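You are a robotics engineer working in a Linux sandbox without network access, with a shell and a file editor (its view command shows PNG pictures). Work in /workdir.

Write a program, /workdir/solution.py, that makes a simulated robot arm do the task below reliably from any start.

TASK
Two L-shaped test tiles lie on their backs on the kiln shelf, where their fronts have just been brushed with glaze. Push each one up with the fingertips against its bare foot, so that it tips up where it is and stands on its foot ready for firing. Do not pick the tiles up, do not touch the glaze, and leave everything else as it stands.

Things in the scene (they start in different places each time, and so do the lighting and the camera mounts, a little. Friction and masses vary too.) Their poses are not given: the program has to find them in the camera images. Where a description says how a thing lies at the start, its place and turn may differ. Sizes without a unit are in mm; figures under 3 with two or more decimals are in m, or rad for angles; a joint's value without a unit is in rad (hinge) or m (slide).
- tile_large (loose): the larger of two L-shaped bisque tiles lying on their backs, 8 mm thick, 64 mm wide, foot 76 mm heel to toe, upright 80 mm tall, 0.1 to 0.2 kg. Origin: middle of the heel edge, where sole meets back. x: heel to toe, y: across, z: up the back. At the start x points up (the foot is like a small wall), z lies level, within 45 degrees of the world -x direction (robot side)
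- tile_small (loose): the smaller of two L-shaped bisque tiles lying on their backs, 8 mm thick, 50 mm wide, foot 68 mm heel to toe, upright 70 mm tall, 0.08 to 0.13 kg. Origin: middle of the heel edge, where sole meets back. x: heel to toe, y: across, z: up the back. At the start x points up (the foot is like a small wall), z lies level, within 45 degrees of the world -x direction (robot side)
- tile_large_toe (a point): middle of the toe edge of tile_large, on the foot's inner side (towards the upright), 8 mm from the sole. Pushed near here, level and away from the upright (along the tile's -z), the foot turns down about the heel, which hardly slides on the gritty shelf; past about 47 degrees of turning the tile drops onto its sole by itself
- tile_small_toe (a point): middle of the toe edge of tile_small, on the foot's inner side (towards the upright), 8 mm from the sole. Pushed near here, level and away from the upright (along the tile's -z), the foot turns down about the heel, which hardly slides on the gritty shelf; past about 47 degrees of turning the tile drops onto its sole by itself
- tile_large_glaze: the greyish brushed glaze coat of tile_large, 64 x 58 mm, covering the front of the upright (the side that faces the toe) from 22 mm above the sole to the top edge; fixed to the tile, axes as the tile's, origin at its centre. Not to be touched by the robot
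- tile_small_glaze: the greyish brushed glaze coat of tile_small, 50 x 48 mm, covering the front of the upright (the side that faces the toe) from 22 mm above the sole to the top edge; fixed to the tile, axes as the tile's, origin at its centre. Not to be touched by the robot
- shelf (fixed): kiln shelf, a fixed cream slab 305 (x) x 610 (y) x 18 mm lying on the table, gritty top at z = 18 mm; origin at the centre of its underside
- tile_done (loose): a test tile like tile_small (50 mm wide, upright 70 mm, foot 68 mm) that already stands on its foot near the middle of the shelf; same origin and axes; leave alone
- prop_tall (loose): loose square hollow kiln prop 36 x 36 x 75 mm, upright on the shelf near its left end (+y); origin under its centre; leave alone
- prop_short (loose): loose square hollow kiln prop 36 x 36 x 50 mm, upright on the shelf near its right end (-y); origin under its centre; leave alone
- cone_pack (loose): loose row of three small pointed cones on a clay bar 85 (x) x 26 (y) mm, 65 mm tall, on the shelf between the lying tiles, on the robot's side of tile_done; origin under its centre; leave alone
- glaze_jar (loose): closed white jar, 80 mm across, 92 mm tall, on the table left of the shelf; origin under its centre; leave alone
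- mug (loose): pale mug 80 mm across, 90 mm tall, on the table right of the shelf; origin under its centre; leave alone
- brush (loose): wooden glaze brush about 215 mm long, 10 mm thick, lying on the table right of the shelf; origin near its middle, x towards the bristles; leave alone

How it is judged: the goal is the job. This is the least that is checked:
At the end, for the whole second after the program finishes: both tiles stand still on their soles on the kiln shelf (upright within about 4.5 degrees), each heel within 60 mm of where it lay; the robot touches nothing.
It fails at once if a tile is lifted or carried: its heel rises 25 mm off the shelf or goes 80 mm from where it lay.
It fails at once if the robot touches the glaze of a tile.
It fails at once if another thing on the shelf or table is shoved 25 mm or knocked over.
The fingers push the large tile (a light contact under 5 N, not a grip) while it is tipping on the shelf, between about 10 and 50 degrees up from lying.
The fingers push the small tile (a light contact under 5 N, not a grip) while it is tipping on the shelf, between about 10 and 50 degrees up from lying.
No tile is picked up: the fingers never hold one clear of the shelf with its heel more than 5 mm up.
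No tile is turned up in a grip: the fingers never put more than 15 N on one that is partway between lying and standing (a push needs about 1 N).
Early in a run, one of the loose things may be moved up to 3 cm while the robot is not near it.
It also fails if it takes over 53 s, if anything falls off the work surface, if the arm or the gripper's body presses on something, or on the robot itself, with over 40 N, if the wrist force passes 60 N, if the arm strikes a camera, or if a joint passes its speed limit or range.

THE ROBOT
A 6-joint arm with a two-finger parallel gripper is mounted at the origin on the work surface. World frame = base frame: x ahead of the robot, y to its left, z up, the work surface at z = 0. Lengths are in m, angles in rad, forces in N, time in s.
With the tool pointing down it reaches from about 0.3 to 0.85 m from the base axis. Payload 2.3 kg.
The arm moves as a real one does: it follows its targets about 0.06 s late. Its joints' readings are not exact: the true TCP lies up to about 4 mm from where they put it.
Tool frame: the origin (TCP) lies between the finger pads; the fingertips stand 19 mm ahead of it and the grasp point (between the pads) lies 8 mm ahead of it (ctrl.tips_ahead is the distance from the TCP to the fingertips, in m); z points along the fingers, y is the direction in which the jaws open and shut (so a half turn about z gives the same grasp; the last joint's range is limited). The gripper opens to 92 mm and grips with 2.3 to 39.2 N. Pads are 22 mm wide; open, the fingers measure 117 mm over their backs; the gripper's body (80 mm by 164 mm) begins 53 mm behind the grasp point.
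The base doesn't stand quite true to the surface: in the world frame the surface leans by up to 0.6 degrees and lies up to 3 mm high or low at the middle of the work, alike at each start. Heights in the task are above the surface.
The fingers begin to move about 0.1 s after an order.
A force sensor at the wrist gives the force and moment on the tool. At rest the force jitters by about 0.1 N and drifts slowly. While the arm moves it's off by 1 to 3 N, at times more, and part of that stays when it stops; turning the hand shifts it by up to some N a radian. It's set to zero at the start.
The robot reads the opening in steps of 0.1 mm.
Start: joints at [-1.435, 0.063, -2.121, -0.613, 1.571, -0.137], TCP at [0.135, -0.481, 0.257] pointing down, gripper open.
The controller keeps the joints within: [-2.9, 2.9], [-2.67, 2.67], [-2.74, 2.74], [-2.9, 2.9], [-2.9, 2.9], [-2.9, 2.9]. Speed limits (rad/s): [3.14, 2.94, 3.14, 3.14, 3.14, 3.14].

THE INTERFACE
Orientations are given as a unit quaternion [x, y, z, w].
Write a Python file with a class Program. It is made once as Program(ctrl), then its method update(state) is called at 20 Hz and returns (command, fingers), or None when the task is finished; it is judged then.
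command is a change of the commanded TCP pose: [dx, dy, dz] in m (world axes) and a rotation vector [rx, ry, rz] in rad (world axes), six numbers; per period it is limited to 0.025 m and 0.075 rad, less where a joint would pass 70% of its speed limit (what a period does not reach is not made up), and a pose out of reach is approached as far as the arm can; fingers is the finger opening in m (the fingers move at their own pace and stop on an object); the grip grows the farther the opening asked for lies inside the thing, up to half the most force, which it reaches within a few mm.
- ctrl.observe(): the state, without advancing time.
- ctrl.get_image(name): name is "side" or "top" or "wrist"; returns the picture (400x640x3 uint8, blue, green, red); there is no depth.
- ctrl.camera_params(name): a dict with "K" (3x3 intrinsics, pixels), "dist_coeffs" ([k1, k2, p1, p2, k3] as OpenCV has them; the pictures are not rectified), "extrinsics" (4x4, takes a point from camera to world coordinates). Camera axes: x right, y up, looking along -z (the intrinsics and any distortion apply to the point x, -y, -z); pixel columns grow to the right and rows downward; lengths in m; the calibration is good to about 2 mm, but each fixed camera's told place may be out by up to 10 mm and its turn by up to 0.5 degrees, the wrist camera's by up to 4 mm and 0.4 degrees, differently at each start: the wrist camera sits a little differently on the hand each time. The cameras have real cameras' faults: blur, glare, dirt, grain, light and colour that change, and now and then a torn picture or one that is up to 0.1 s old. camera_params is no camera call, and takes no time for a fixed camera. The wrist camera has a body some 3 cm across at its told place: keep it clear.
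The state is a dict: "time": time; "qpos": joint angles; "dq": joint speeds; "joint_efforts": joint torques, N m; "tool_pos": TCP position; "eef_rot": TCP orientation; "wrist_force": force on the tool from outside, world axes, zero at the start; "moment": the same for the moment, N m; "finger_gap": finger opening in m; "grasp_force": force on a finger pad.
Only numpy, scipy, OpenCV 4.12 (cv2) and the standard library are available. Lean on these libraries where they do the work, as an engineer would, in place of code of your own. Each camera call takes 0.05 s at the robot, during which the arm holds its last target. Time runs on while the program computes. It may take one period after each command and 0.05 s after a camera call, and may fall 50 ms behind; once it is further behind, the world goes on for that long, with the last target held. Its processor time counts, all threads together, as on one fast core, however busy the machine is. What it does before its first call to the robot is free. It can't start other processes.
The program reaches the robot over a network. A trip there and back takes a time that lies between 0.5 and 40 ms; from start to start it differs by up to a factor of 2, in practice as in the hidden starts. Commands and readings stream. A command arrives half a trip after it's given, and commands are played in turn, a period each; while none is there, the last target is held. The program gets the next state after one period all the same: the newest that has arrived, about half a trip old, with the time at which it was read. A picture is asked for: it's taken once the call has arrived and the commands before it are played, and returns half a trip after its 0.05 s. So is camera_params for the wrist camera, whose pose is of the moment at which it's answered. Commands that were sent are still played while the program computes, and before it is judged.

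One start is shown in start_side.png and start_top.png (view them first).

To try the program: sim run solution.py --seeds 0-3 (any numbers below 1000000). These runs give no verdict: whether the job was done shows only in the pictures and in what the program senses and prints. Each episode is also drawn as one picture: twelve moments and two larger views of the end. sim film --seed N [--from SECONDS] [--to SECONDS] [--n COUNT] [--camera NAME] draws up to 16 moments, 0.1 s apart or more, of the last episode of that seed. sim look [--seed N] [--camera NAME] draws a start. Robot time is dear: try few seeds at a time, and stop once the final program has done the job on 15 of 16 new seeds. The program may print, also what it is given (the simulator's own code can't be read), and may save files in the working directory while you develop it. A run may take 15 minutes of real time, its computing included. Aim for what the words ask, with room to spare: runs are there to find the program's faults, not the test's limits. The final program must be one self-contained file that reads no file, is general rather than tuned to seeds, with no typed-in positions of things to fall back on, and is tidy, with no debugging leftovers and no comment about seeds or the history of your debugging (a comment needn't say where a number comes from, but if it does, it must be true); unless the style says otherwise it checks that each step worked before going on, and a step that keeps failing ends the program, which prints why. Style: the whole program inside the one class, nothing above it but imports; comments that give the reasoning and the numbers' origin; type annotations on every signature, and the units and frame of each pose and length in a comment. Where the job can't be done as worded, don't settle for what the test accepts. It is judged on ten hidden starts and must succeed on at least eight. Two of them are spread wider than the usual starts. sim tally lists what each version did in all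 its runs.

View /workdir/start_side.png

View /workdir/start_top.png

```bash
cd /workdir; ls -la; sim --help; sim run --help; sim look --help; sim film --help; nproc; python3 -c "import cv2,scipy,numpy;print(cv2.__version__,scipy.__version__,numpy.__version__)"
```

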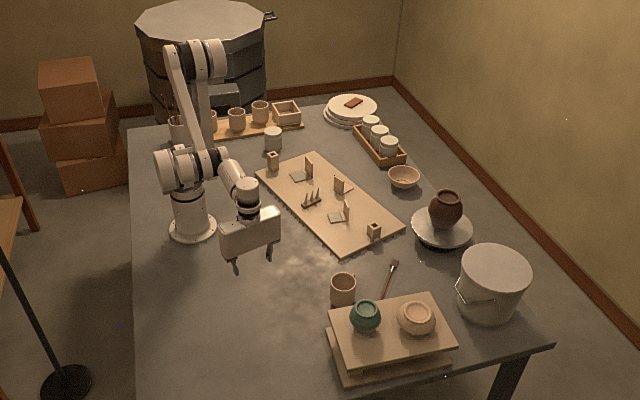

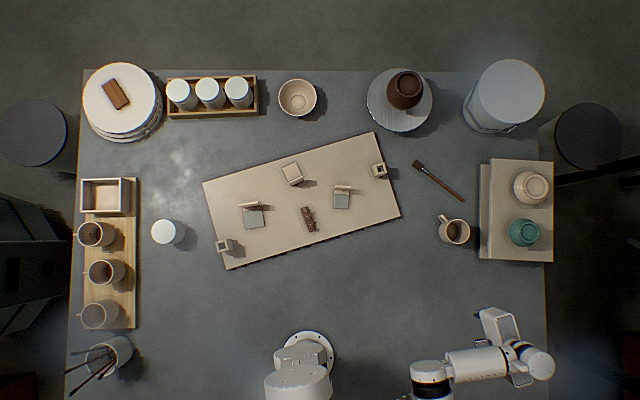

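```text
total 832
drwxr-xr-x  3 agent agent   4096 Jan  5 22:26 .
drwxr-xr-x 23 root  root    4096 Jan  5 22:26 ..
drwxr-xr-x  2 agent agent   4096 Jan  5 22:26 pics
-rw-r--r--  1 agent agent 403903 Jan  1  1970 start_side.png
-rw-r--r--  1 agent agent 430498 Jan  1  1970 start_top.png
usage: sim [-h] {run,look,film,tally} ...

positional arguments:
  {run,look,film,tally}

options:
  -h, --help            show this help message and exit
usage: sim run [-h] [--seeds SEEDS] [--film] program

positional arguments:
  program

options:
  -h, --help     show this help message and exit
  --seeds SEEDS
  --film
usage: sim look [-h] [--seed SEED] [--camera CAMERA]

options:
  -h, --help       show this help message and exit
  --seed SEED
  --camera CAMERA
usage: sim film [-h] [--seed SEED] [--from START] [--to STOP] [--n N]
                [--camera CAMERA]

options:
  -h, --help       show this help message and exit
  --seed SEED
  --from START
  --to STOP
  --n N
  --camera CAMERA
4
4.12.0 1.16.1 2.3.5
```

```bash
cd /workdir; for s in 1 2 3 4 5 6; do sim look --seed $s --camera top; done; sim look --seed 1 --camera wrist; ls pics; sim tally
```

```text
picture: /workdir/pics/look_1.png
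picture: /workdir/pics/look_2.png
picture: /workdir/pics/look_3.png
picture: /workdir/pics/look_4.png
picture: /workdir/pics/look_5.png
picture: /workdir/pics/look_6.png
picture: /workdir/pics/look_7.png
look_1.png
look_2.png
look_3.png
look_4.png
look_5.png
look_6.png
look_7.png
no runs yet
```

```bash
cd /workdir; python3 -c "
import cv2,numpy as np
ims=[cv2.imread(f'pics/look_{i}.png') for i in range(1,7)]
print(ims[0].shape)
ims=[cv2.resize(i[100:310,150:470],None,fx=2,fy=2,interpolation=cv2.INTER_CUBIC) for i in ims]
cv2.imwrite('m.png',np.vstack([np.hstack(ims[i:i+2]) for i in (0,2,4)]))"
```

View /workdir/m.png

View /workdir/pics/look_7.png

```text
(400, 640, 3)
```

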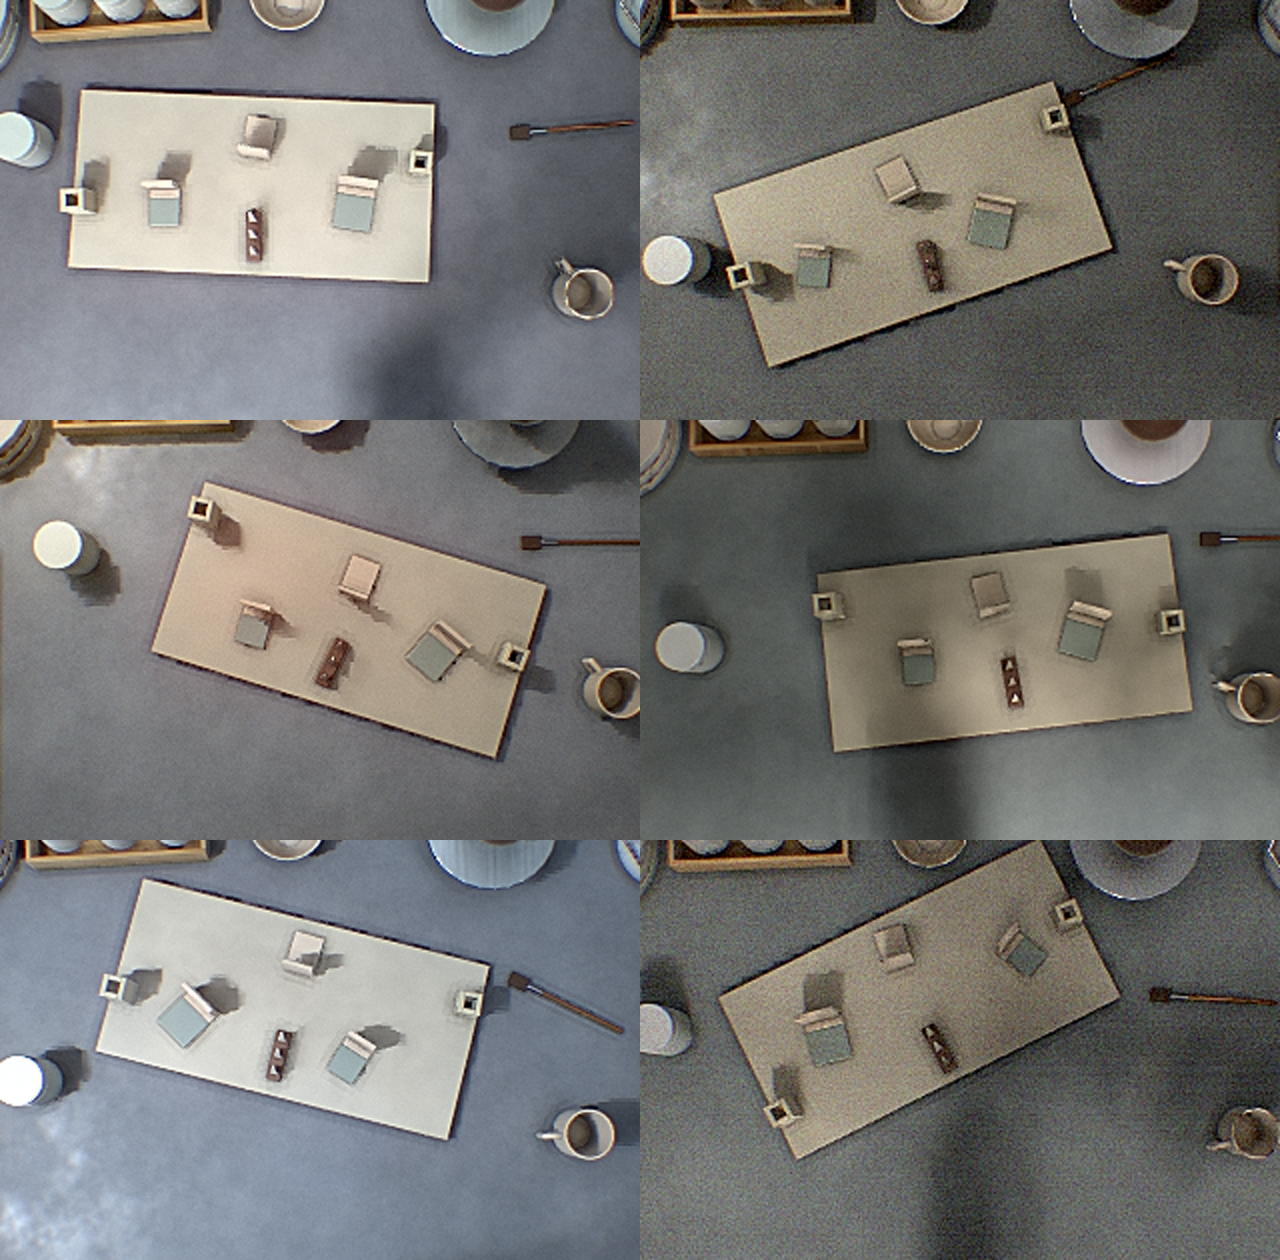

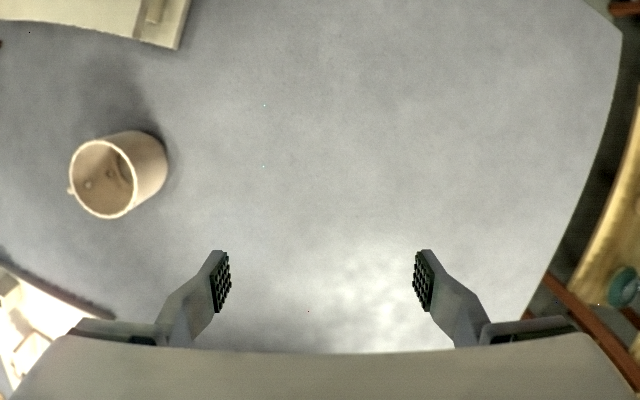

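```bash
cd /workdir; mkdir -p data; cat > probe.py <<'E'
import numpy as np, cv2, pickle
from scipy.spatial.transform import Rotation as R
np.set_printoptions(precision=4,suppress=True)
class Program:
    def __init__(s,c):
        s.c=c; s.st=c.observe(); s.p=np.array(s.st['tool_pos']); s.r=R.from_quat(s.st['eef_rot']); s.g=s.run(); s.log=[]
    def update(s,st):
        s.st=st; return next(s.g,None)
    def snap(s,n):
        im=s.c.get_image(n); cp=s.c.camera_params(n); s.log.append((n,im,cp,s.c.observe())); return cp
    def move(s,p,r,T,f):
        p0,r0=s.p,s.r; rv=(r*r0.inv()).as_rotvec(); n=int(T*20)
        for i in range(1,n+1):
            a=.5-.5*np.cos(np.pi*i/n); q=p0+(p-p0)*a; rr=R.from_rotvec(rv*a)*r0
            yield np.r_[q-s.p,(rr*s.r.inv()).as_rotvec()],f
            s.p,s.r=q,rr
        for i in range(8): yield np.zeros(6),f
        print(s.st['time'],s.p,np.array(s.st['tool_pos']),np.array(s.st['qpos']),np.array(s.st['wrist_force']))
    def run(s):
        print(s.st); print(s.r.as_matrix())
        for n in('side','wrist','top'):
            cp=s.snap(n); print(n,cp)
            if n=='wrist':
                E=np.array(cp['extrinsics']); print('cam in tool',s.r.inv().apply(E[:3,3]-s.p),s.r.inv().as_matrix()@E[:3,:3])
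        E=np.array(cp['extrinsics'])
        x=s.r.as_matrix()[:,0]; sg=np.sign(x[0])
        r=R.from_matrix(np.array([[sg,0,0],[0,-sg,0],[0,0,-1.]]))
        for px in ((327,206),(232,205)):
            v=cv2.undistortPoints(np.array([[px]],float),np.array(cp['K']),np.array(cp['dist_coeffs']))[0,0]
            d=E[:3,:3]@[v[0],-v[1],-1]; P=E[:3,3]+d*(.026-E[2,3])/d[2]; print(P)
            for k,(o,f) in enumerate((([-.06,0,.2],.09),([-.08,0,.13],.09),([-.02,0,.13],.02),([.06,0,.13],0))):
                yield from s.move(P+o,r,2.5 if k==0 else 1,f)
                s.snap('wrist')
            s.snap('side');s.snap('top')
        pickle.dump(s.log,open('/workdir/data/probe.pkl','wb'))
E
sim run probe.py --seeds 1; python3 -c "
import pickle,cv2,numpy as np
L=pickle.load(open('data/probe.pkl','rb'))
ims=[l[1] for l in L if l[0]=='wrist'][1:]
cv2.imwrite('m.png',np.vstack([np.hstack([ims[i],ims[i+4]]) for i in range(4)]))"
```

View /workdir/m.png

```text
seed 1: ran (17.07 s)
  peaks (forces smoothed over 0.04 s; joint_speed as a share of its limit): {'wrist_N': 0.52, 'joint_speed': 0.26}
  printed:
    {'time': 0.0, 'qpos': array([-1.435 ,  0.0639, -2.1208, -0.6126,  1.5708, -0.137 ]), 'dq': array([-0.0001, -0.0001, -0.0001, -0.0002,  0.0006,  0.0007]), 'joint_efforts': array([  0.0296, -15.7996,  15.7907,  -3.7   ,  -0.0002,   0.0066]), 'tool_pos': array([ 0.1347, -0.4813,  0.257 ]), 'eef_rot': array([ 0.7967, -0.6044, -0.0005, -0.0005]), 'wrist_force': array([0., 0., 0.]), 'moment': array([0.0093, 0.0062, 0.0035]), 'grasp_force': 0.0, 'finger_gap': 0.09185}
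    [[ 0.2694 -0.963  -0.0002]
     [-0.963  -0.2694  0.0013]
     [-0.0013 -0.0002 -1.    ]]
    side {'K': array([[510.3333,   0.    , 319.5   ],
           [  0.    , 510.3333, 197.3889],
           [  0.    ,   0.    ,   1.    ]]), 'dist_coeffs': array([0.0297, 0.    , 0.    , 0.    , 0.    ]), 'extrinsics': array([[ 0.935 ,  0.2373, -0.2636, -0.0069],
           [-0.3542,  0.5848, -0.7298, -1.4413],
           [-0.0191,  0.7757,  0.6308,  1.282 ],
           [ 0.    ,  0.    ,  0.    ,  1.    ]])}
    wrist {'K': array([[341.93,   0.  , 319.5 ],
           [  0.  , 342.86, 199.5 ],
           [  0.  ,   0.  ,   1.  ]]), 'dist_coeffs': array([-0.1858,  0.02  ,  0.    ,  0.    ,  0.    ]), 'extrinsics': array([[-0.9635,  0.2556,  0.0795,  0.1602],
           [-0.2677, -0.9184, -0.2914, -0.5593],
           [-0.0015, -0.3021,  0.9533,  0.3896],
           [ 0.    ,  0.    ,  0.    ,  1.    ]])}
    cam in tool [ 0.0818 -0.0036 -0.1327] [[-0.0018  0.9537  0.3008]
     [ 1.      0.0013  0.0018]
     [ 0.0013  0.3008 -0.9537]]
    top {'K': array([[385.0167,   0.    , 322.5444],
           [  0.    , 385.1333, 201.2722],
           [  0.    ,   0.    ,   1.    ]]), 'dist_coeffs': array([ 0.0059, -0.0444, -0.0001, -0.0001,  0.03  ]), 'extrinsics': array([[-0.02  ,  0.996 , -0.0866,  0.3825],
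           [-0.9998, -0.0199,  0.0024, -0.0336],
           [ 0.0007,  0.0866,  0.9962,  1.3198],
           [ 0.    ,  0.    ,  0.    ,  1.    ]])}
    [ 0.4787 -0.0515  0.026 ]
    3.175 [ 0.4187 -0.0515  0.226 ] [ 0.4185 -0.0514  0.2263] [-0.2849 -0.0863 -2.3938 -0.7376  1.5709 -0.2855] [ 1.0337  3.981  -0.0426]
    4.6917 [ 0.3987 -0.0515  0.156 ] [ 0.3985 -0.0516  0.1567] [-0.2998  0.1041 -2.5609 -1.0961  1.5711 -0.2997] [ 0.9458  3.8269 -0.112 ]
    6.2083 [ 0.4587 -0.0515  0.156 ] [ 0.4591 -0.0517  0.1567] [-0.2606  0.2328 -2.3809 -1.0448  1.571  -0.2607] [1.0559 3.922  0.1438]
    7.725 [ 0.5387 -0.0515  0.156 ] [ 0.5388 -0.0516  0.1567] [-0.222   0.3868 -2.1281 -0.9457  1.5709 -0.2222] [ 1.1357  3.8708 -0.0727]
    [0.4884 0.2684 0.026 ]
    10.9167 [0.4284 0.2684 0.226 ] [0.4284 0.2683 0.2264] [ 0.4243  0.1398 -2.158  -0.728   1.5701  0.4242] [ 1.2019  3.9225 -0.1696]
    12.4333 [0.4084 0.2684 0.156 ] [0.4082 0.2681 0.1564] [ 0.4411  0.2857 -2.2979 -1.0136  1.5701  0.4412] [1.0823 3.6828 0.1353]
    13.9583 [0.4684 0.2684 0.156 ] [0.4688 0.2683 0.1566] [ 0.3932  0.3847 -2.1318 -0.9473  1.5701  0.3934] [ 0.9124  3.9735 -0.0817]
    15.475 [0.5484 0.2684 0.156 ] [0.5486 0.2681 0.1566] [ 0.3427  0.5192 -1.8898 -0.8395  1.5701  0.3429] [ 1.0159  3.6997 -0.0192]
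seed 1 drawn, picture: /workdir/pics/film_1_1.png
1 run
```

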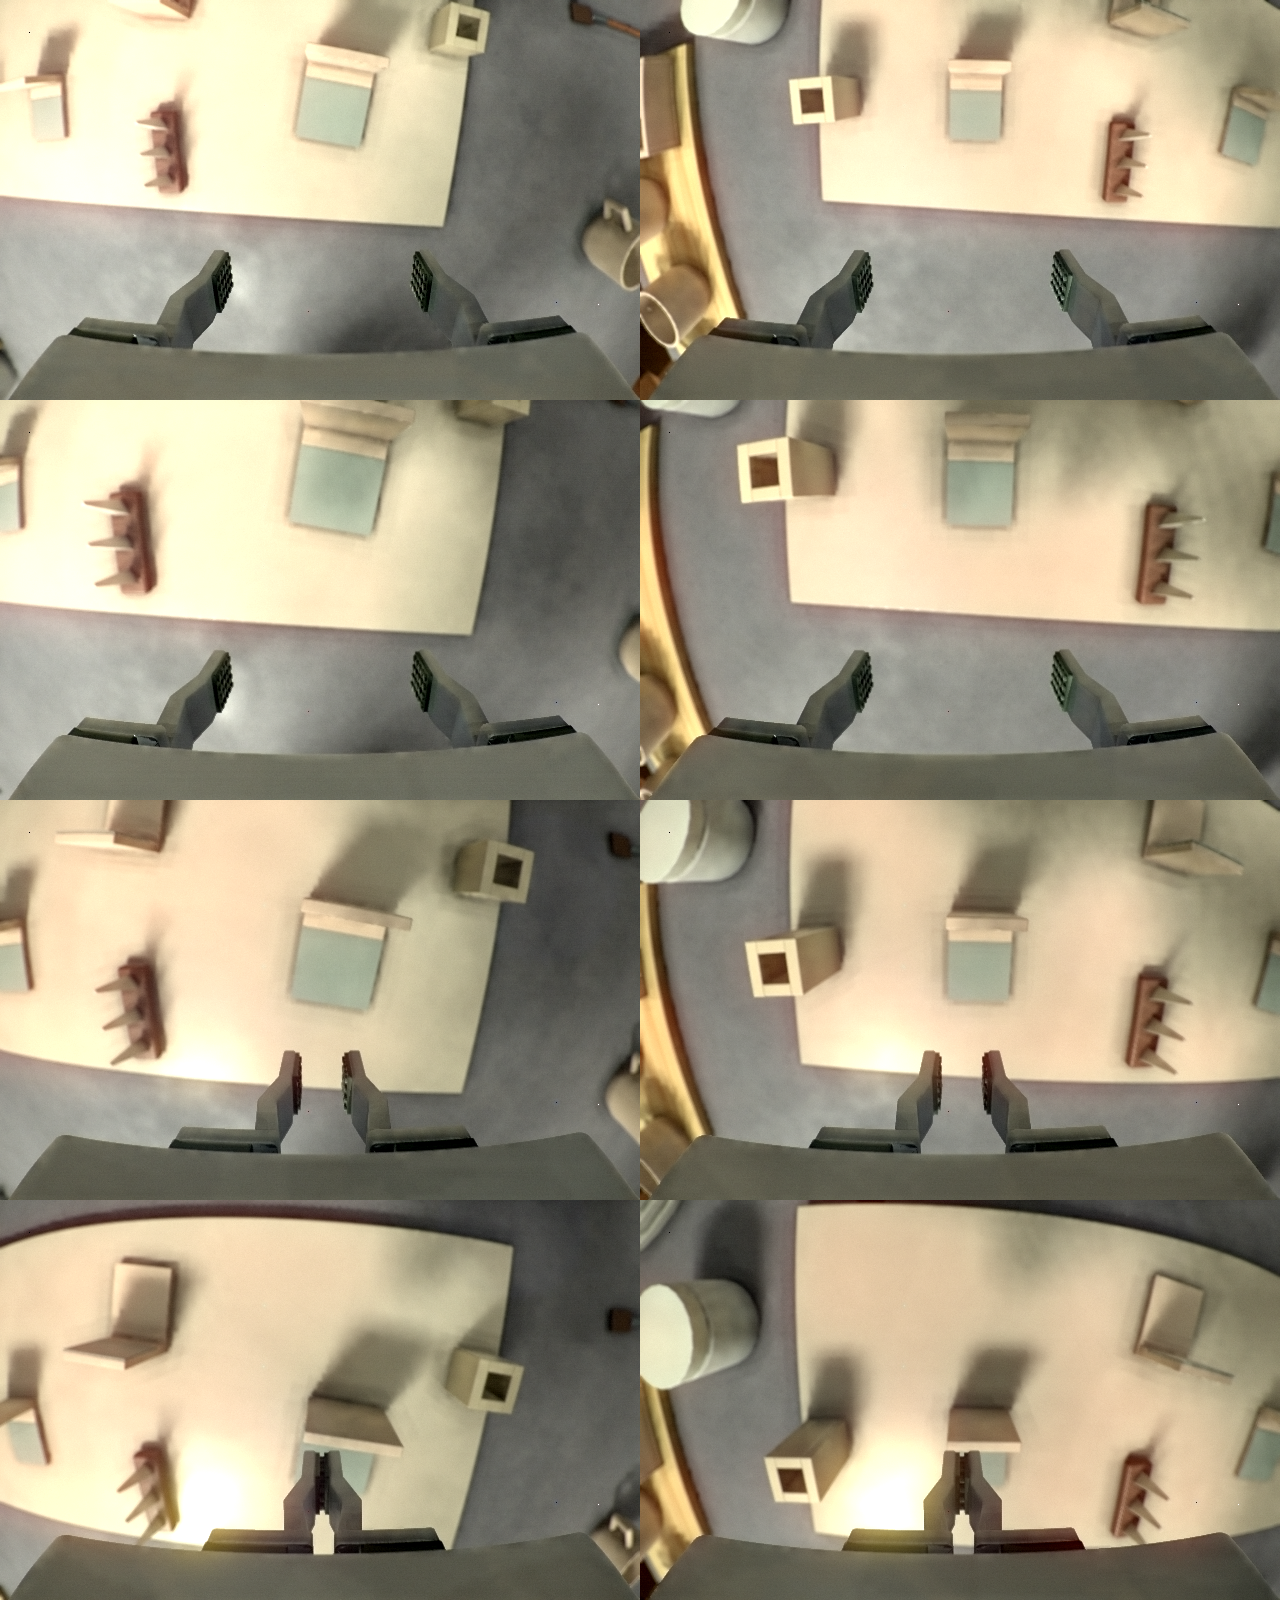

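```bash
cd /workdir; mkdir -p tops; for s in $(seq 1 48); do f=$(sim look --seed $s --camera top | sed 's/picture: //'); mv $f tops/$s.png; done; cat > v.py <<'E'
import cv2,numpy as np
ims=[cv2.imread(f'tops/{i}.png')[90:310,160:480] for i in range(1,49)]
cv2.imwrite('m.png',np.vstack([np.hstack(ims[i:i+6]) for i in range(0,48,6)]))
def f(im):
    l=np.log(cv2.GaussianBlur(im.astype(np.float32),(0,0),1)+8)
    c=.75*l[...,1]+.25*l[...,0]-l[...,2]
    return np.clip(128+c*700,0,255).astype(np.uint8)
ims=[f(i) for i in ims]
cv2.imwrite('m2.png',np.vstack([np.hstack(ims[i:i+6]) for i in range(0,48,6)]))
E
python3 v.py
```

View /workdir/m.png

View /workdir/m2.png

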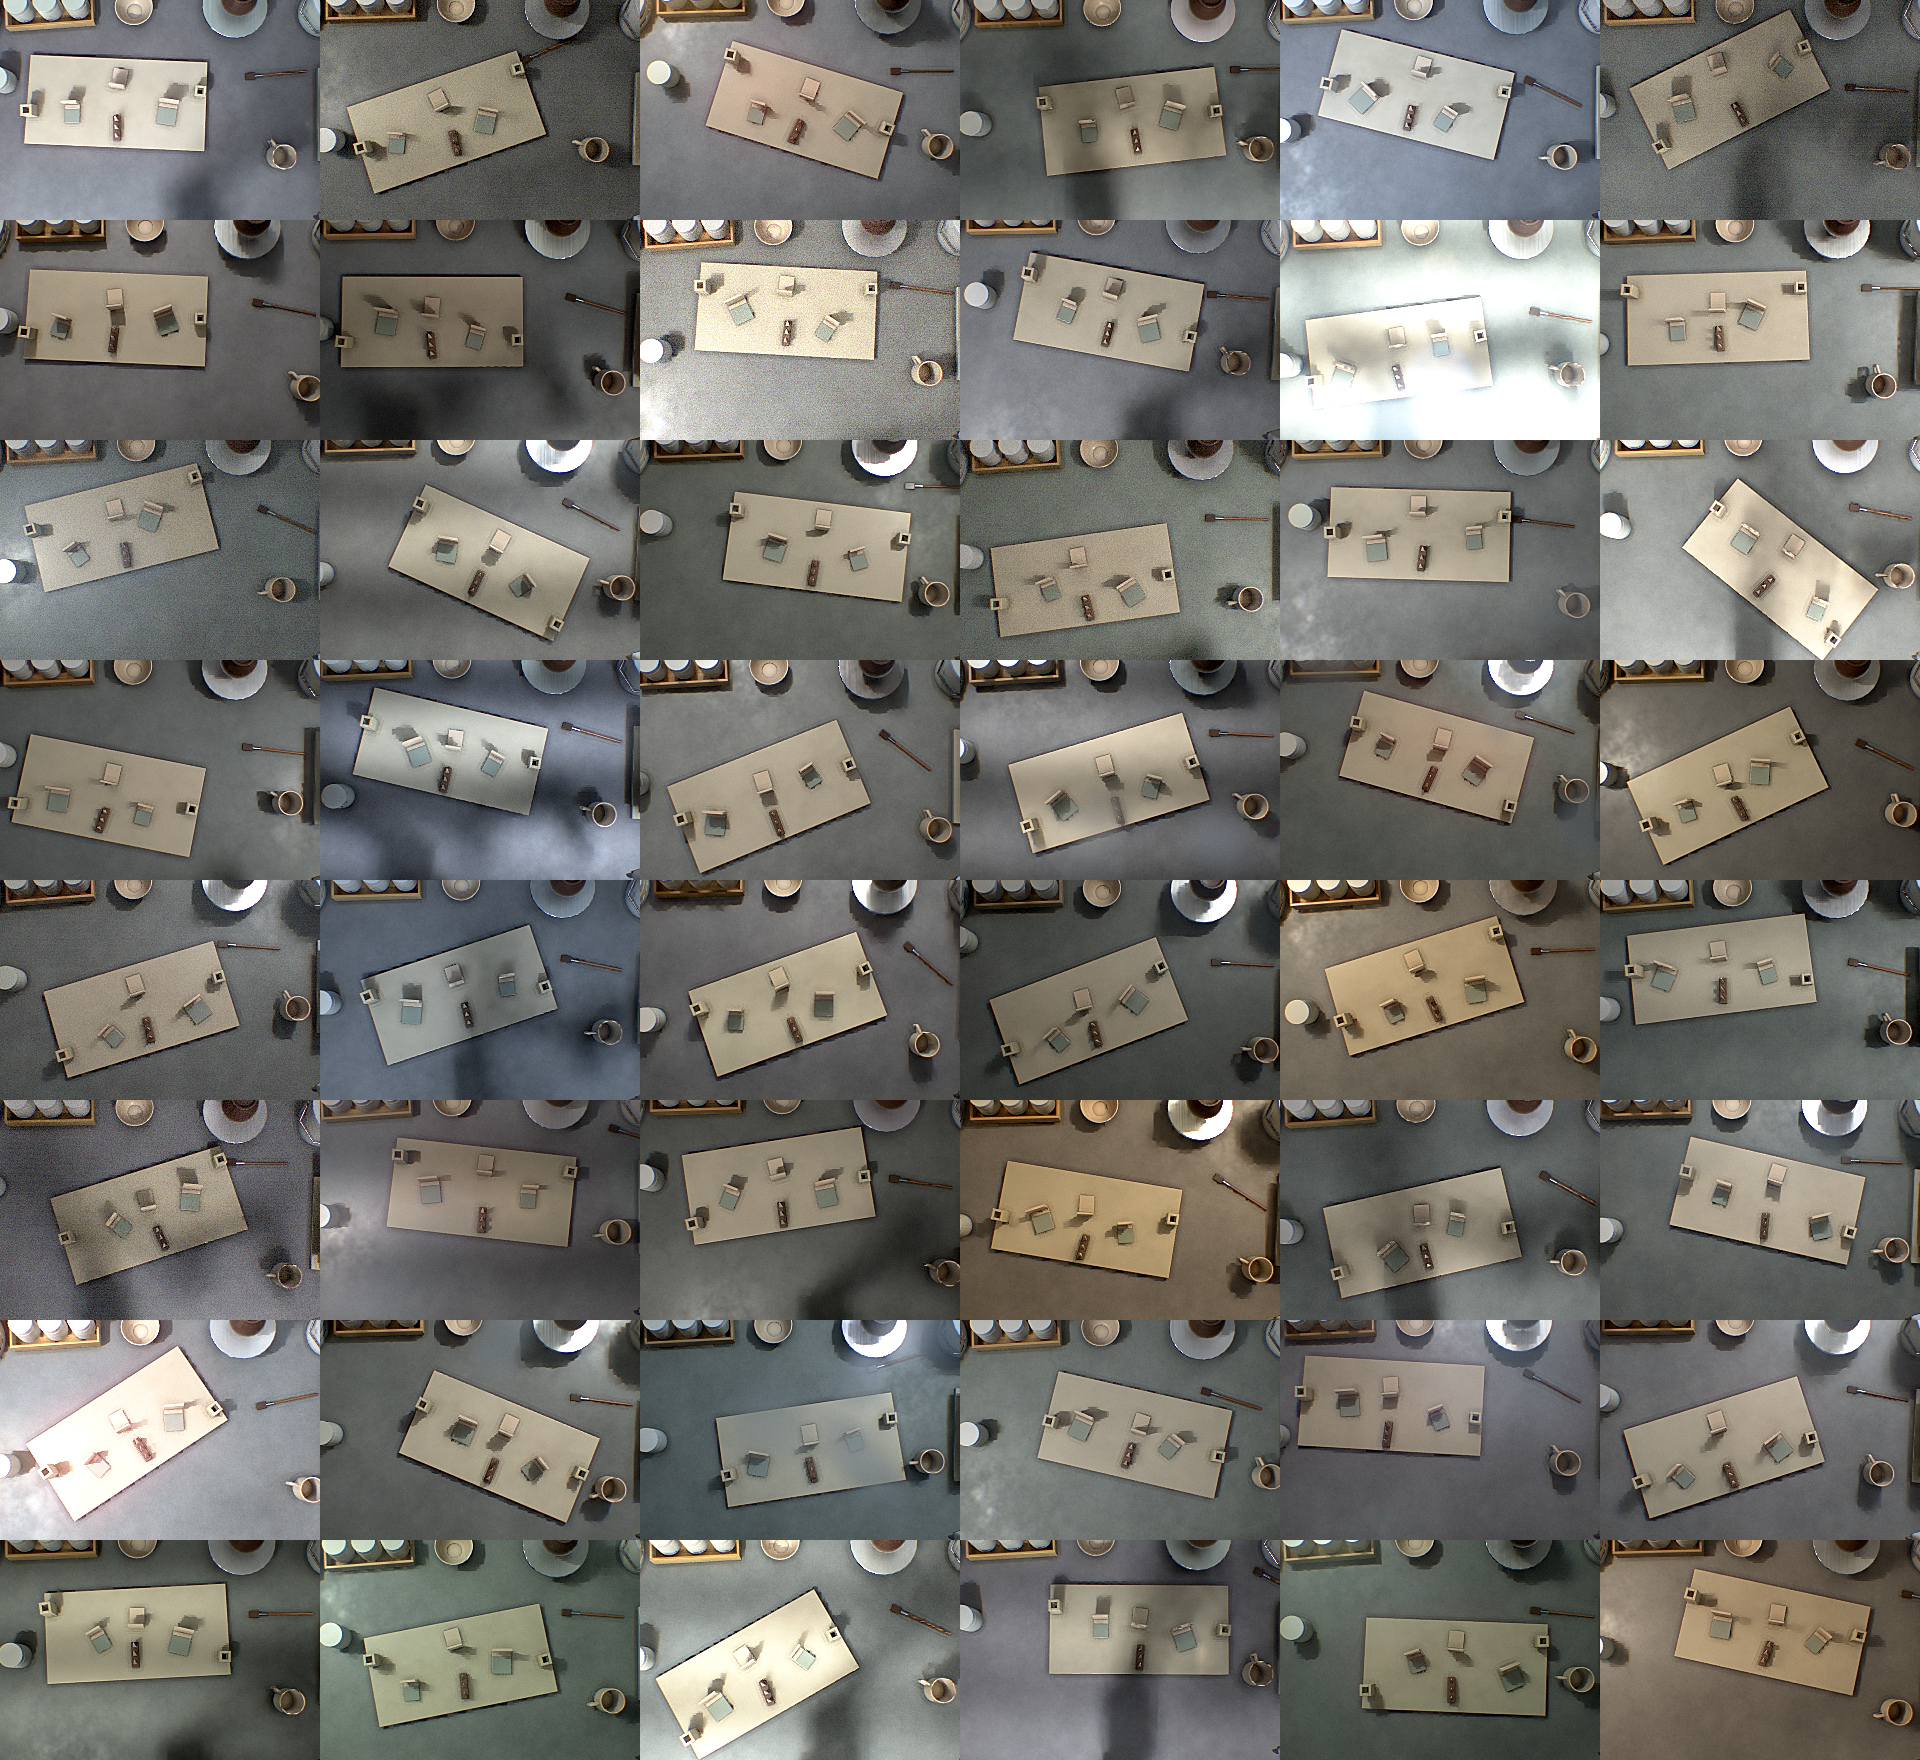

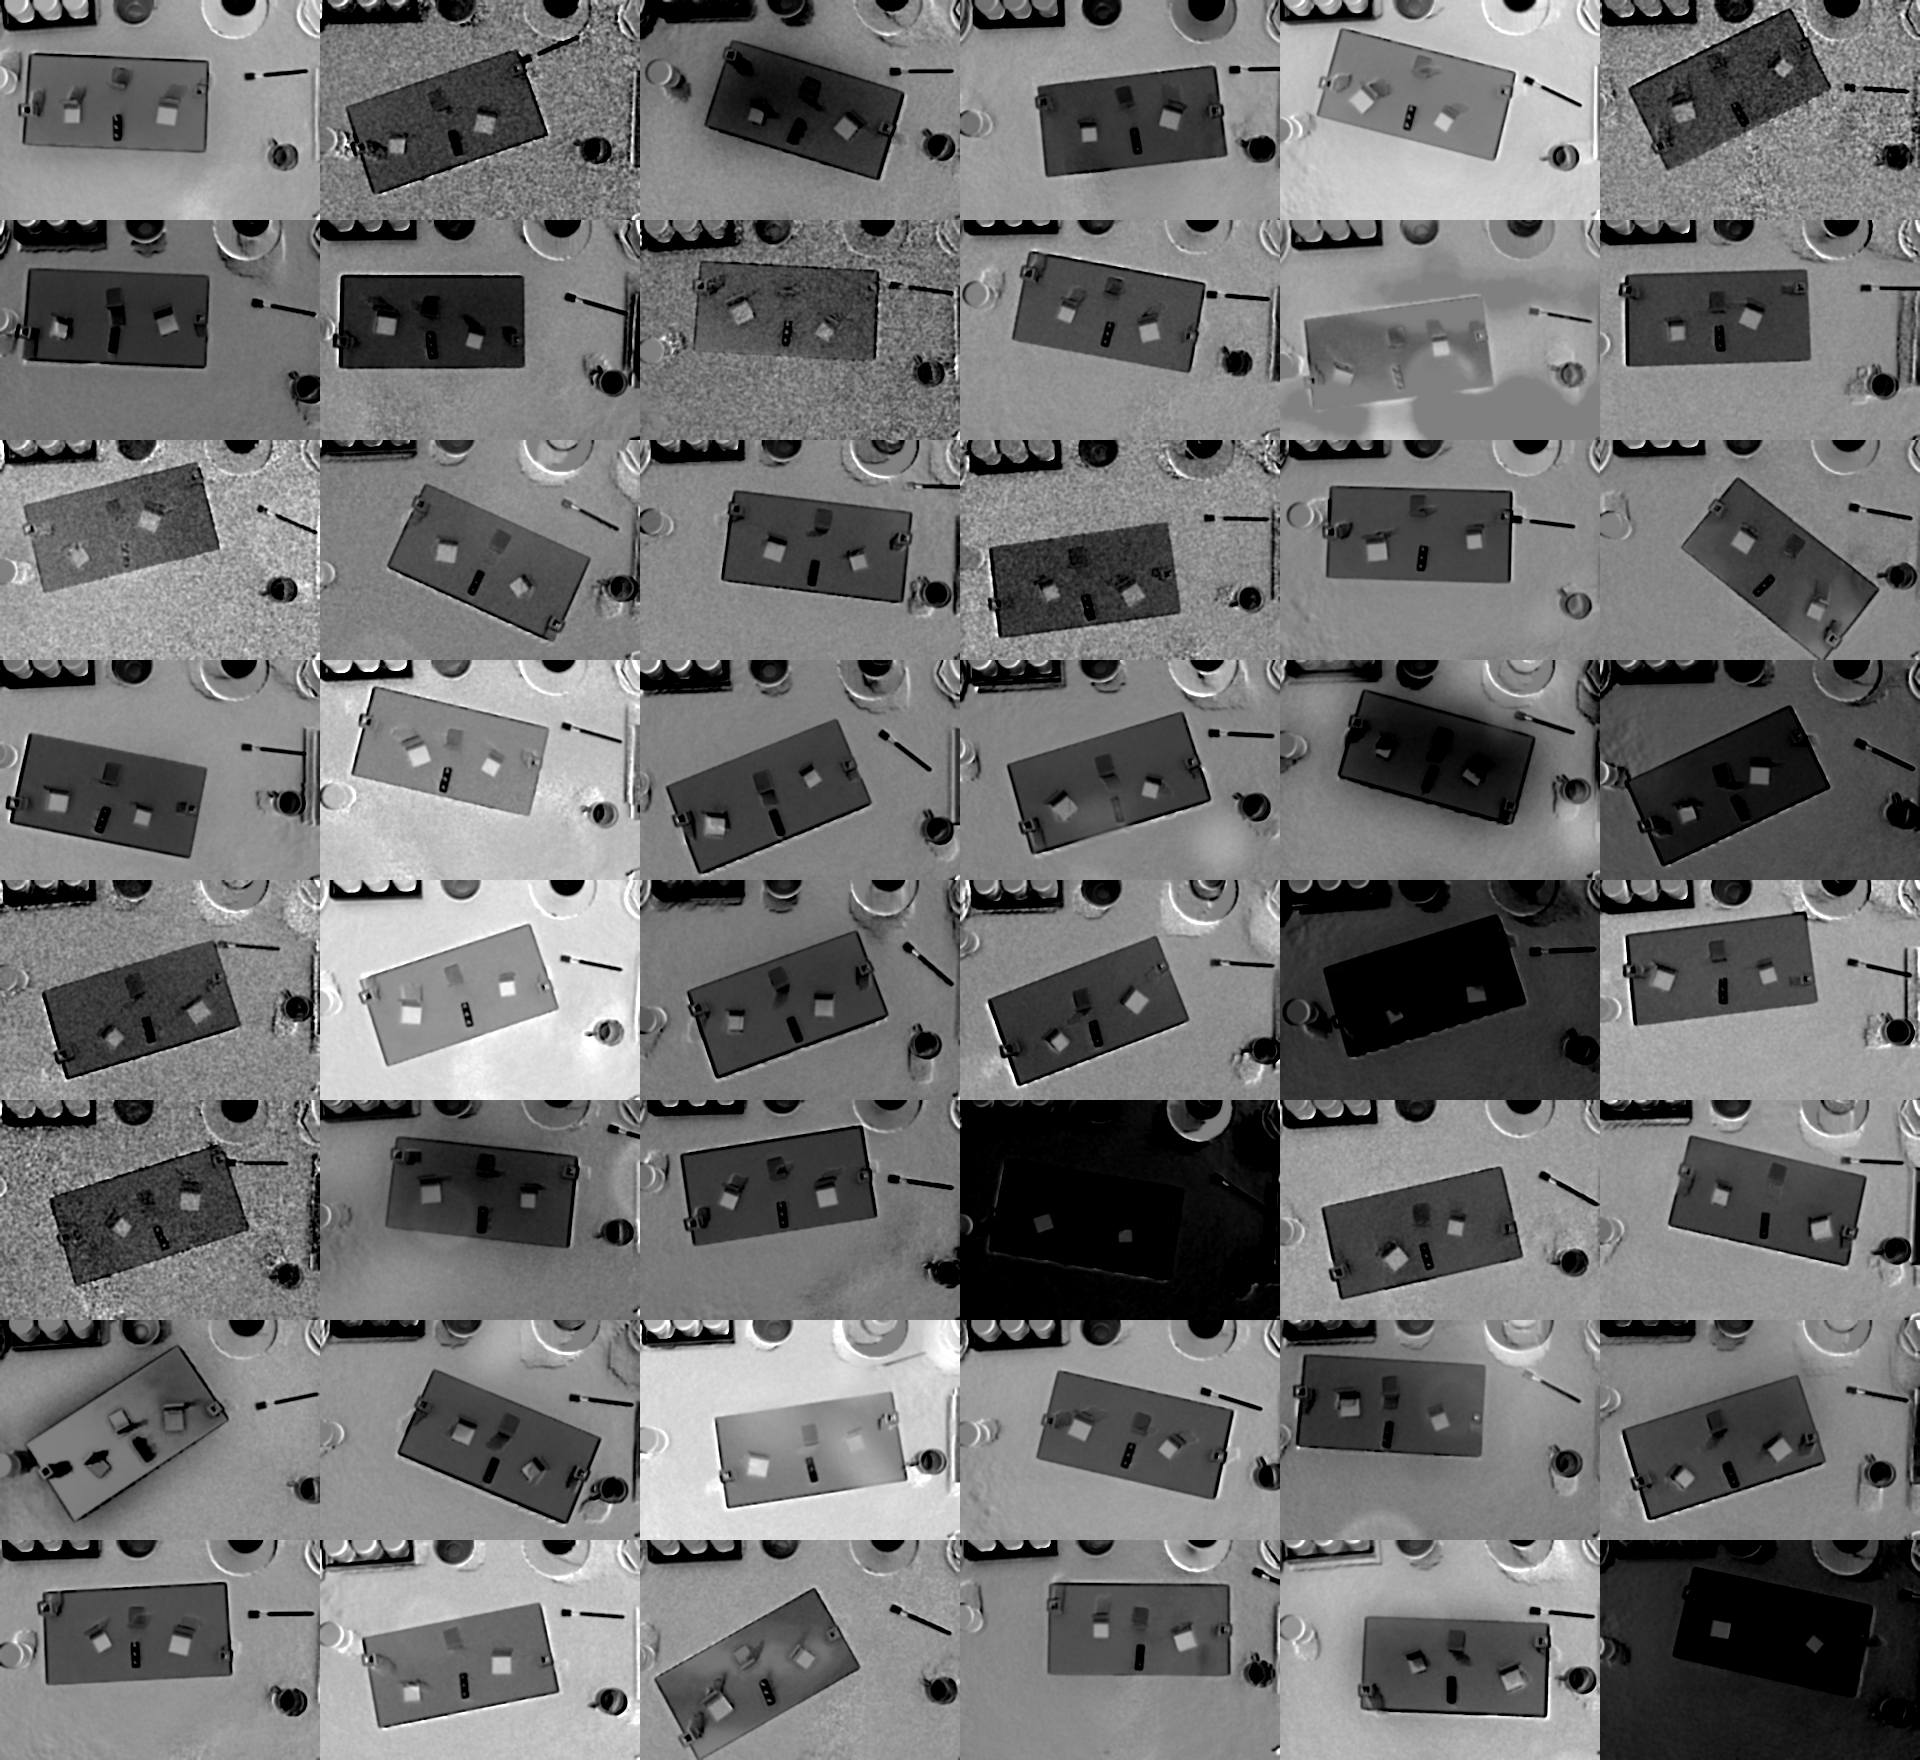

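```bash
cd /workdir; mkdir -p wr; for s in $(seq 1 64); do f=$(sim look --seed $s --camera wrist | sed 's/picture: //'); mv $f wr/$s.png; done; cat > v.py <<'E'
import cv2,numpy as np
ims=[cv2.putText(cv2.resize(cv2.imread(f'wr/{i}.png'),(240,150),interpolation=cv2.INTER_AREA),str(i),(100,146),0,.5,(0,0,255),2) for i in range(1,65)]
cv2.imwrite('m.png',np.vstack([np.hstack(ims[i:i+8]) for i in range(0,64,8)]))
E
python3 v.py
```

View /workdir/m.png

View /workdir/pics/film_1_1.png

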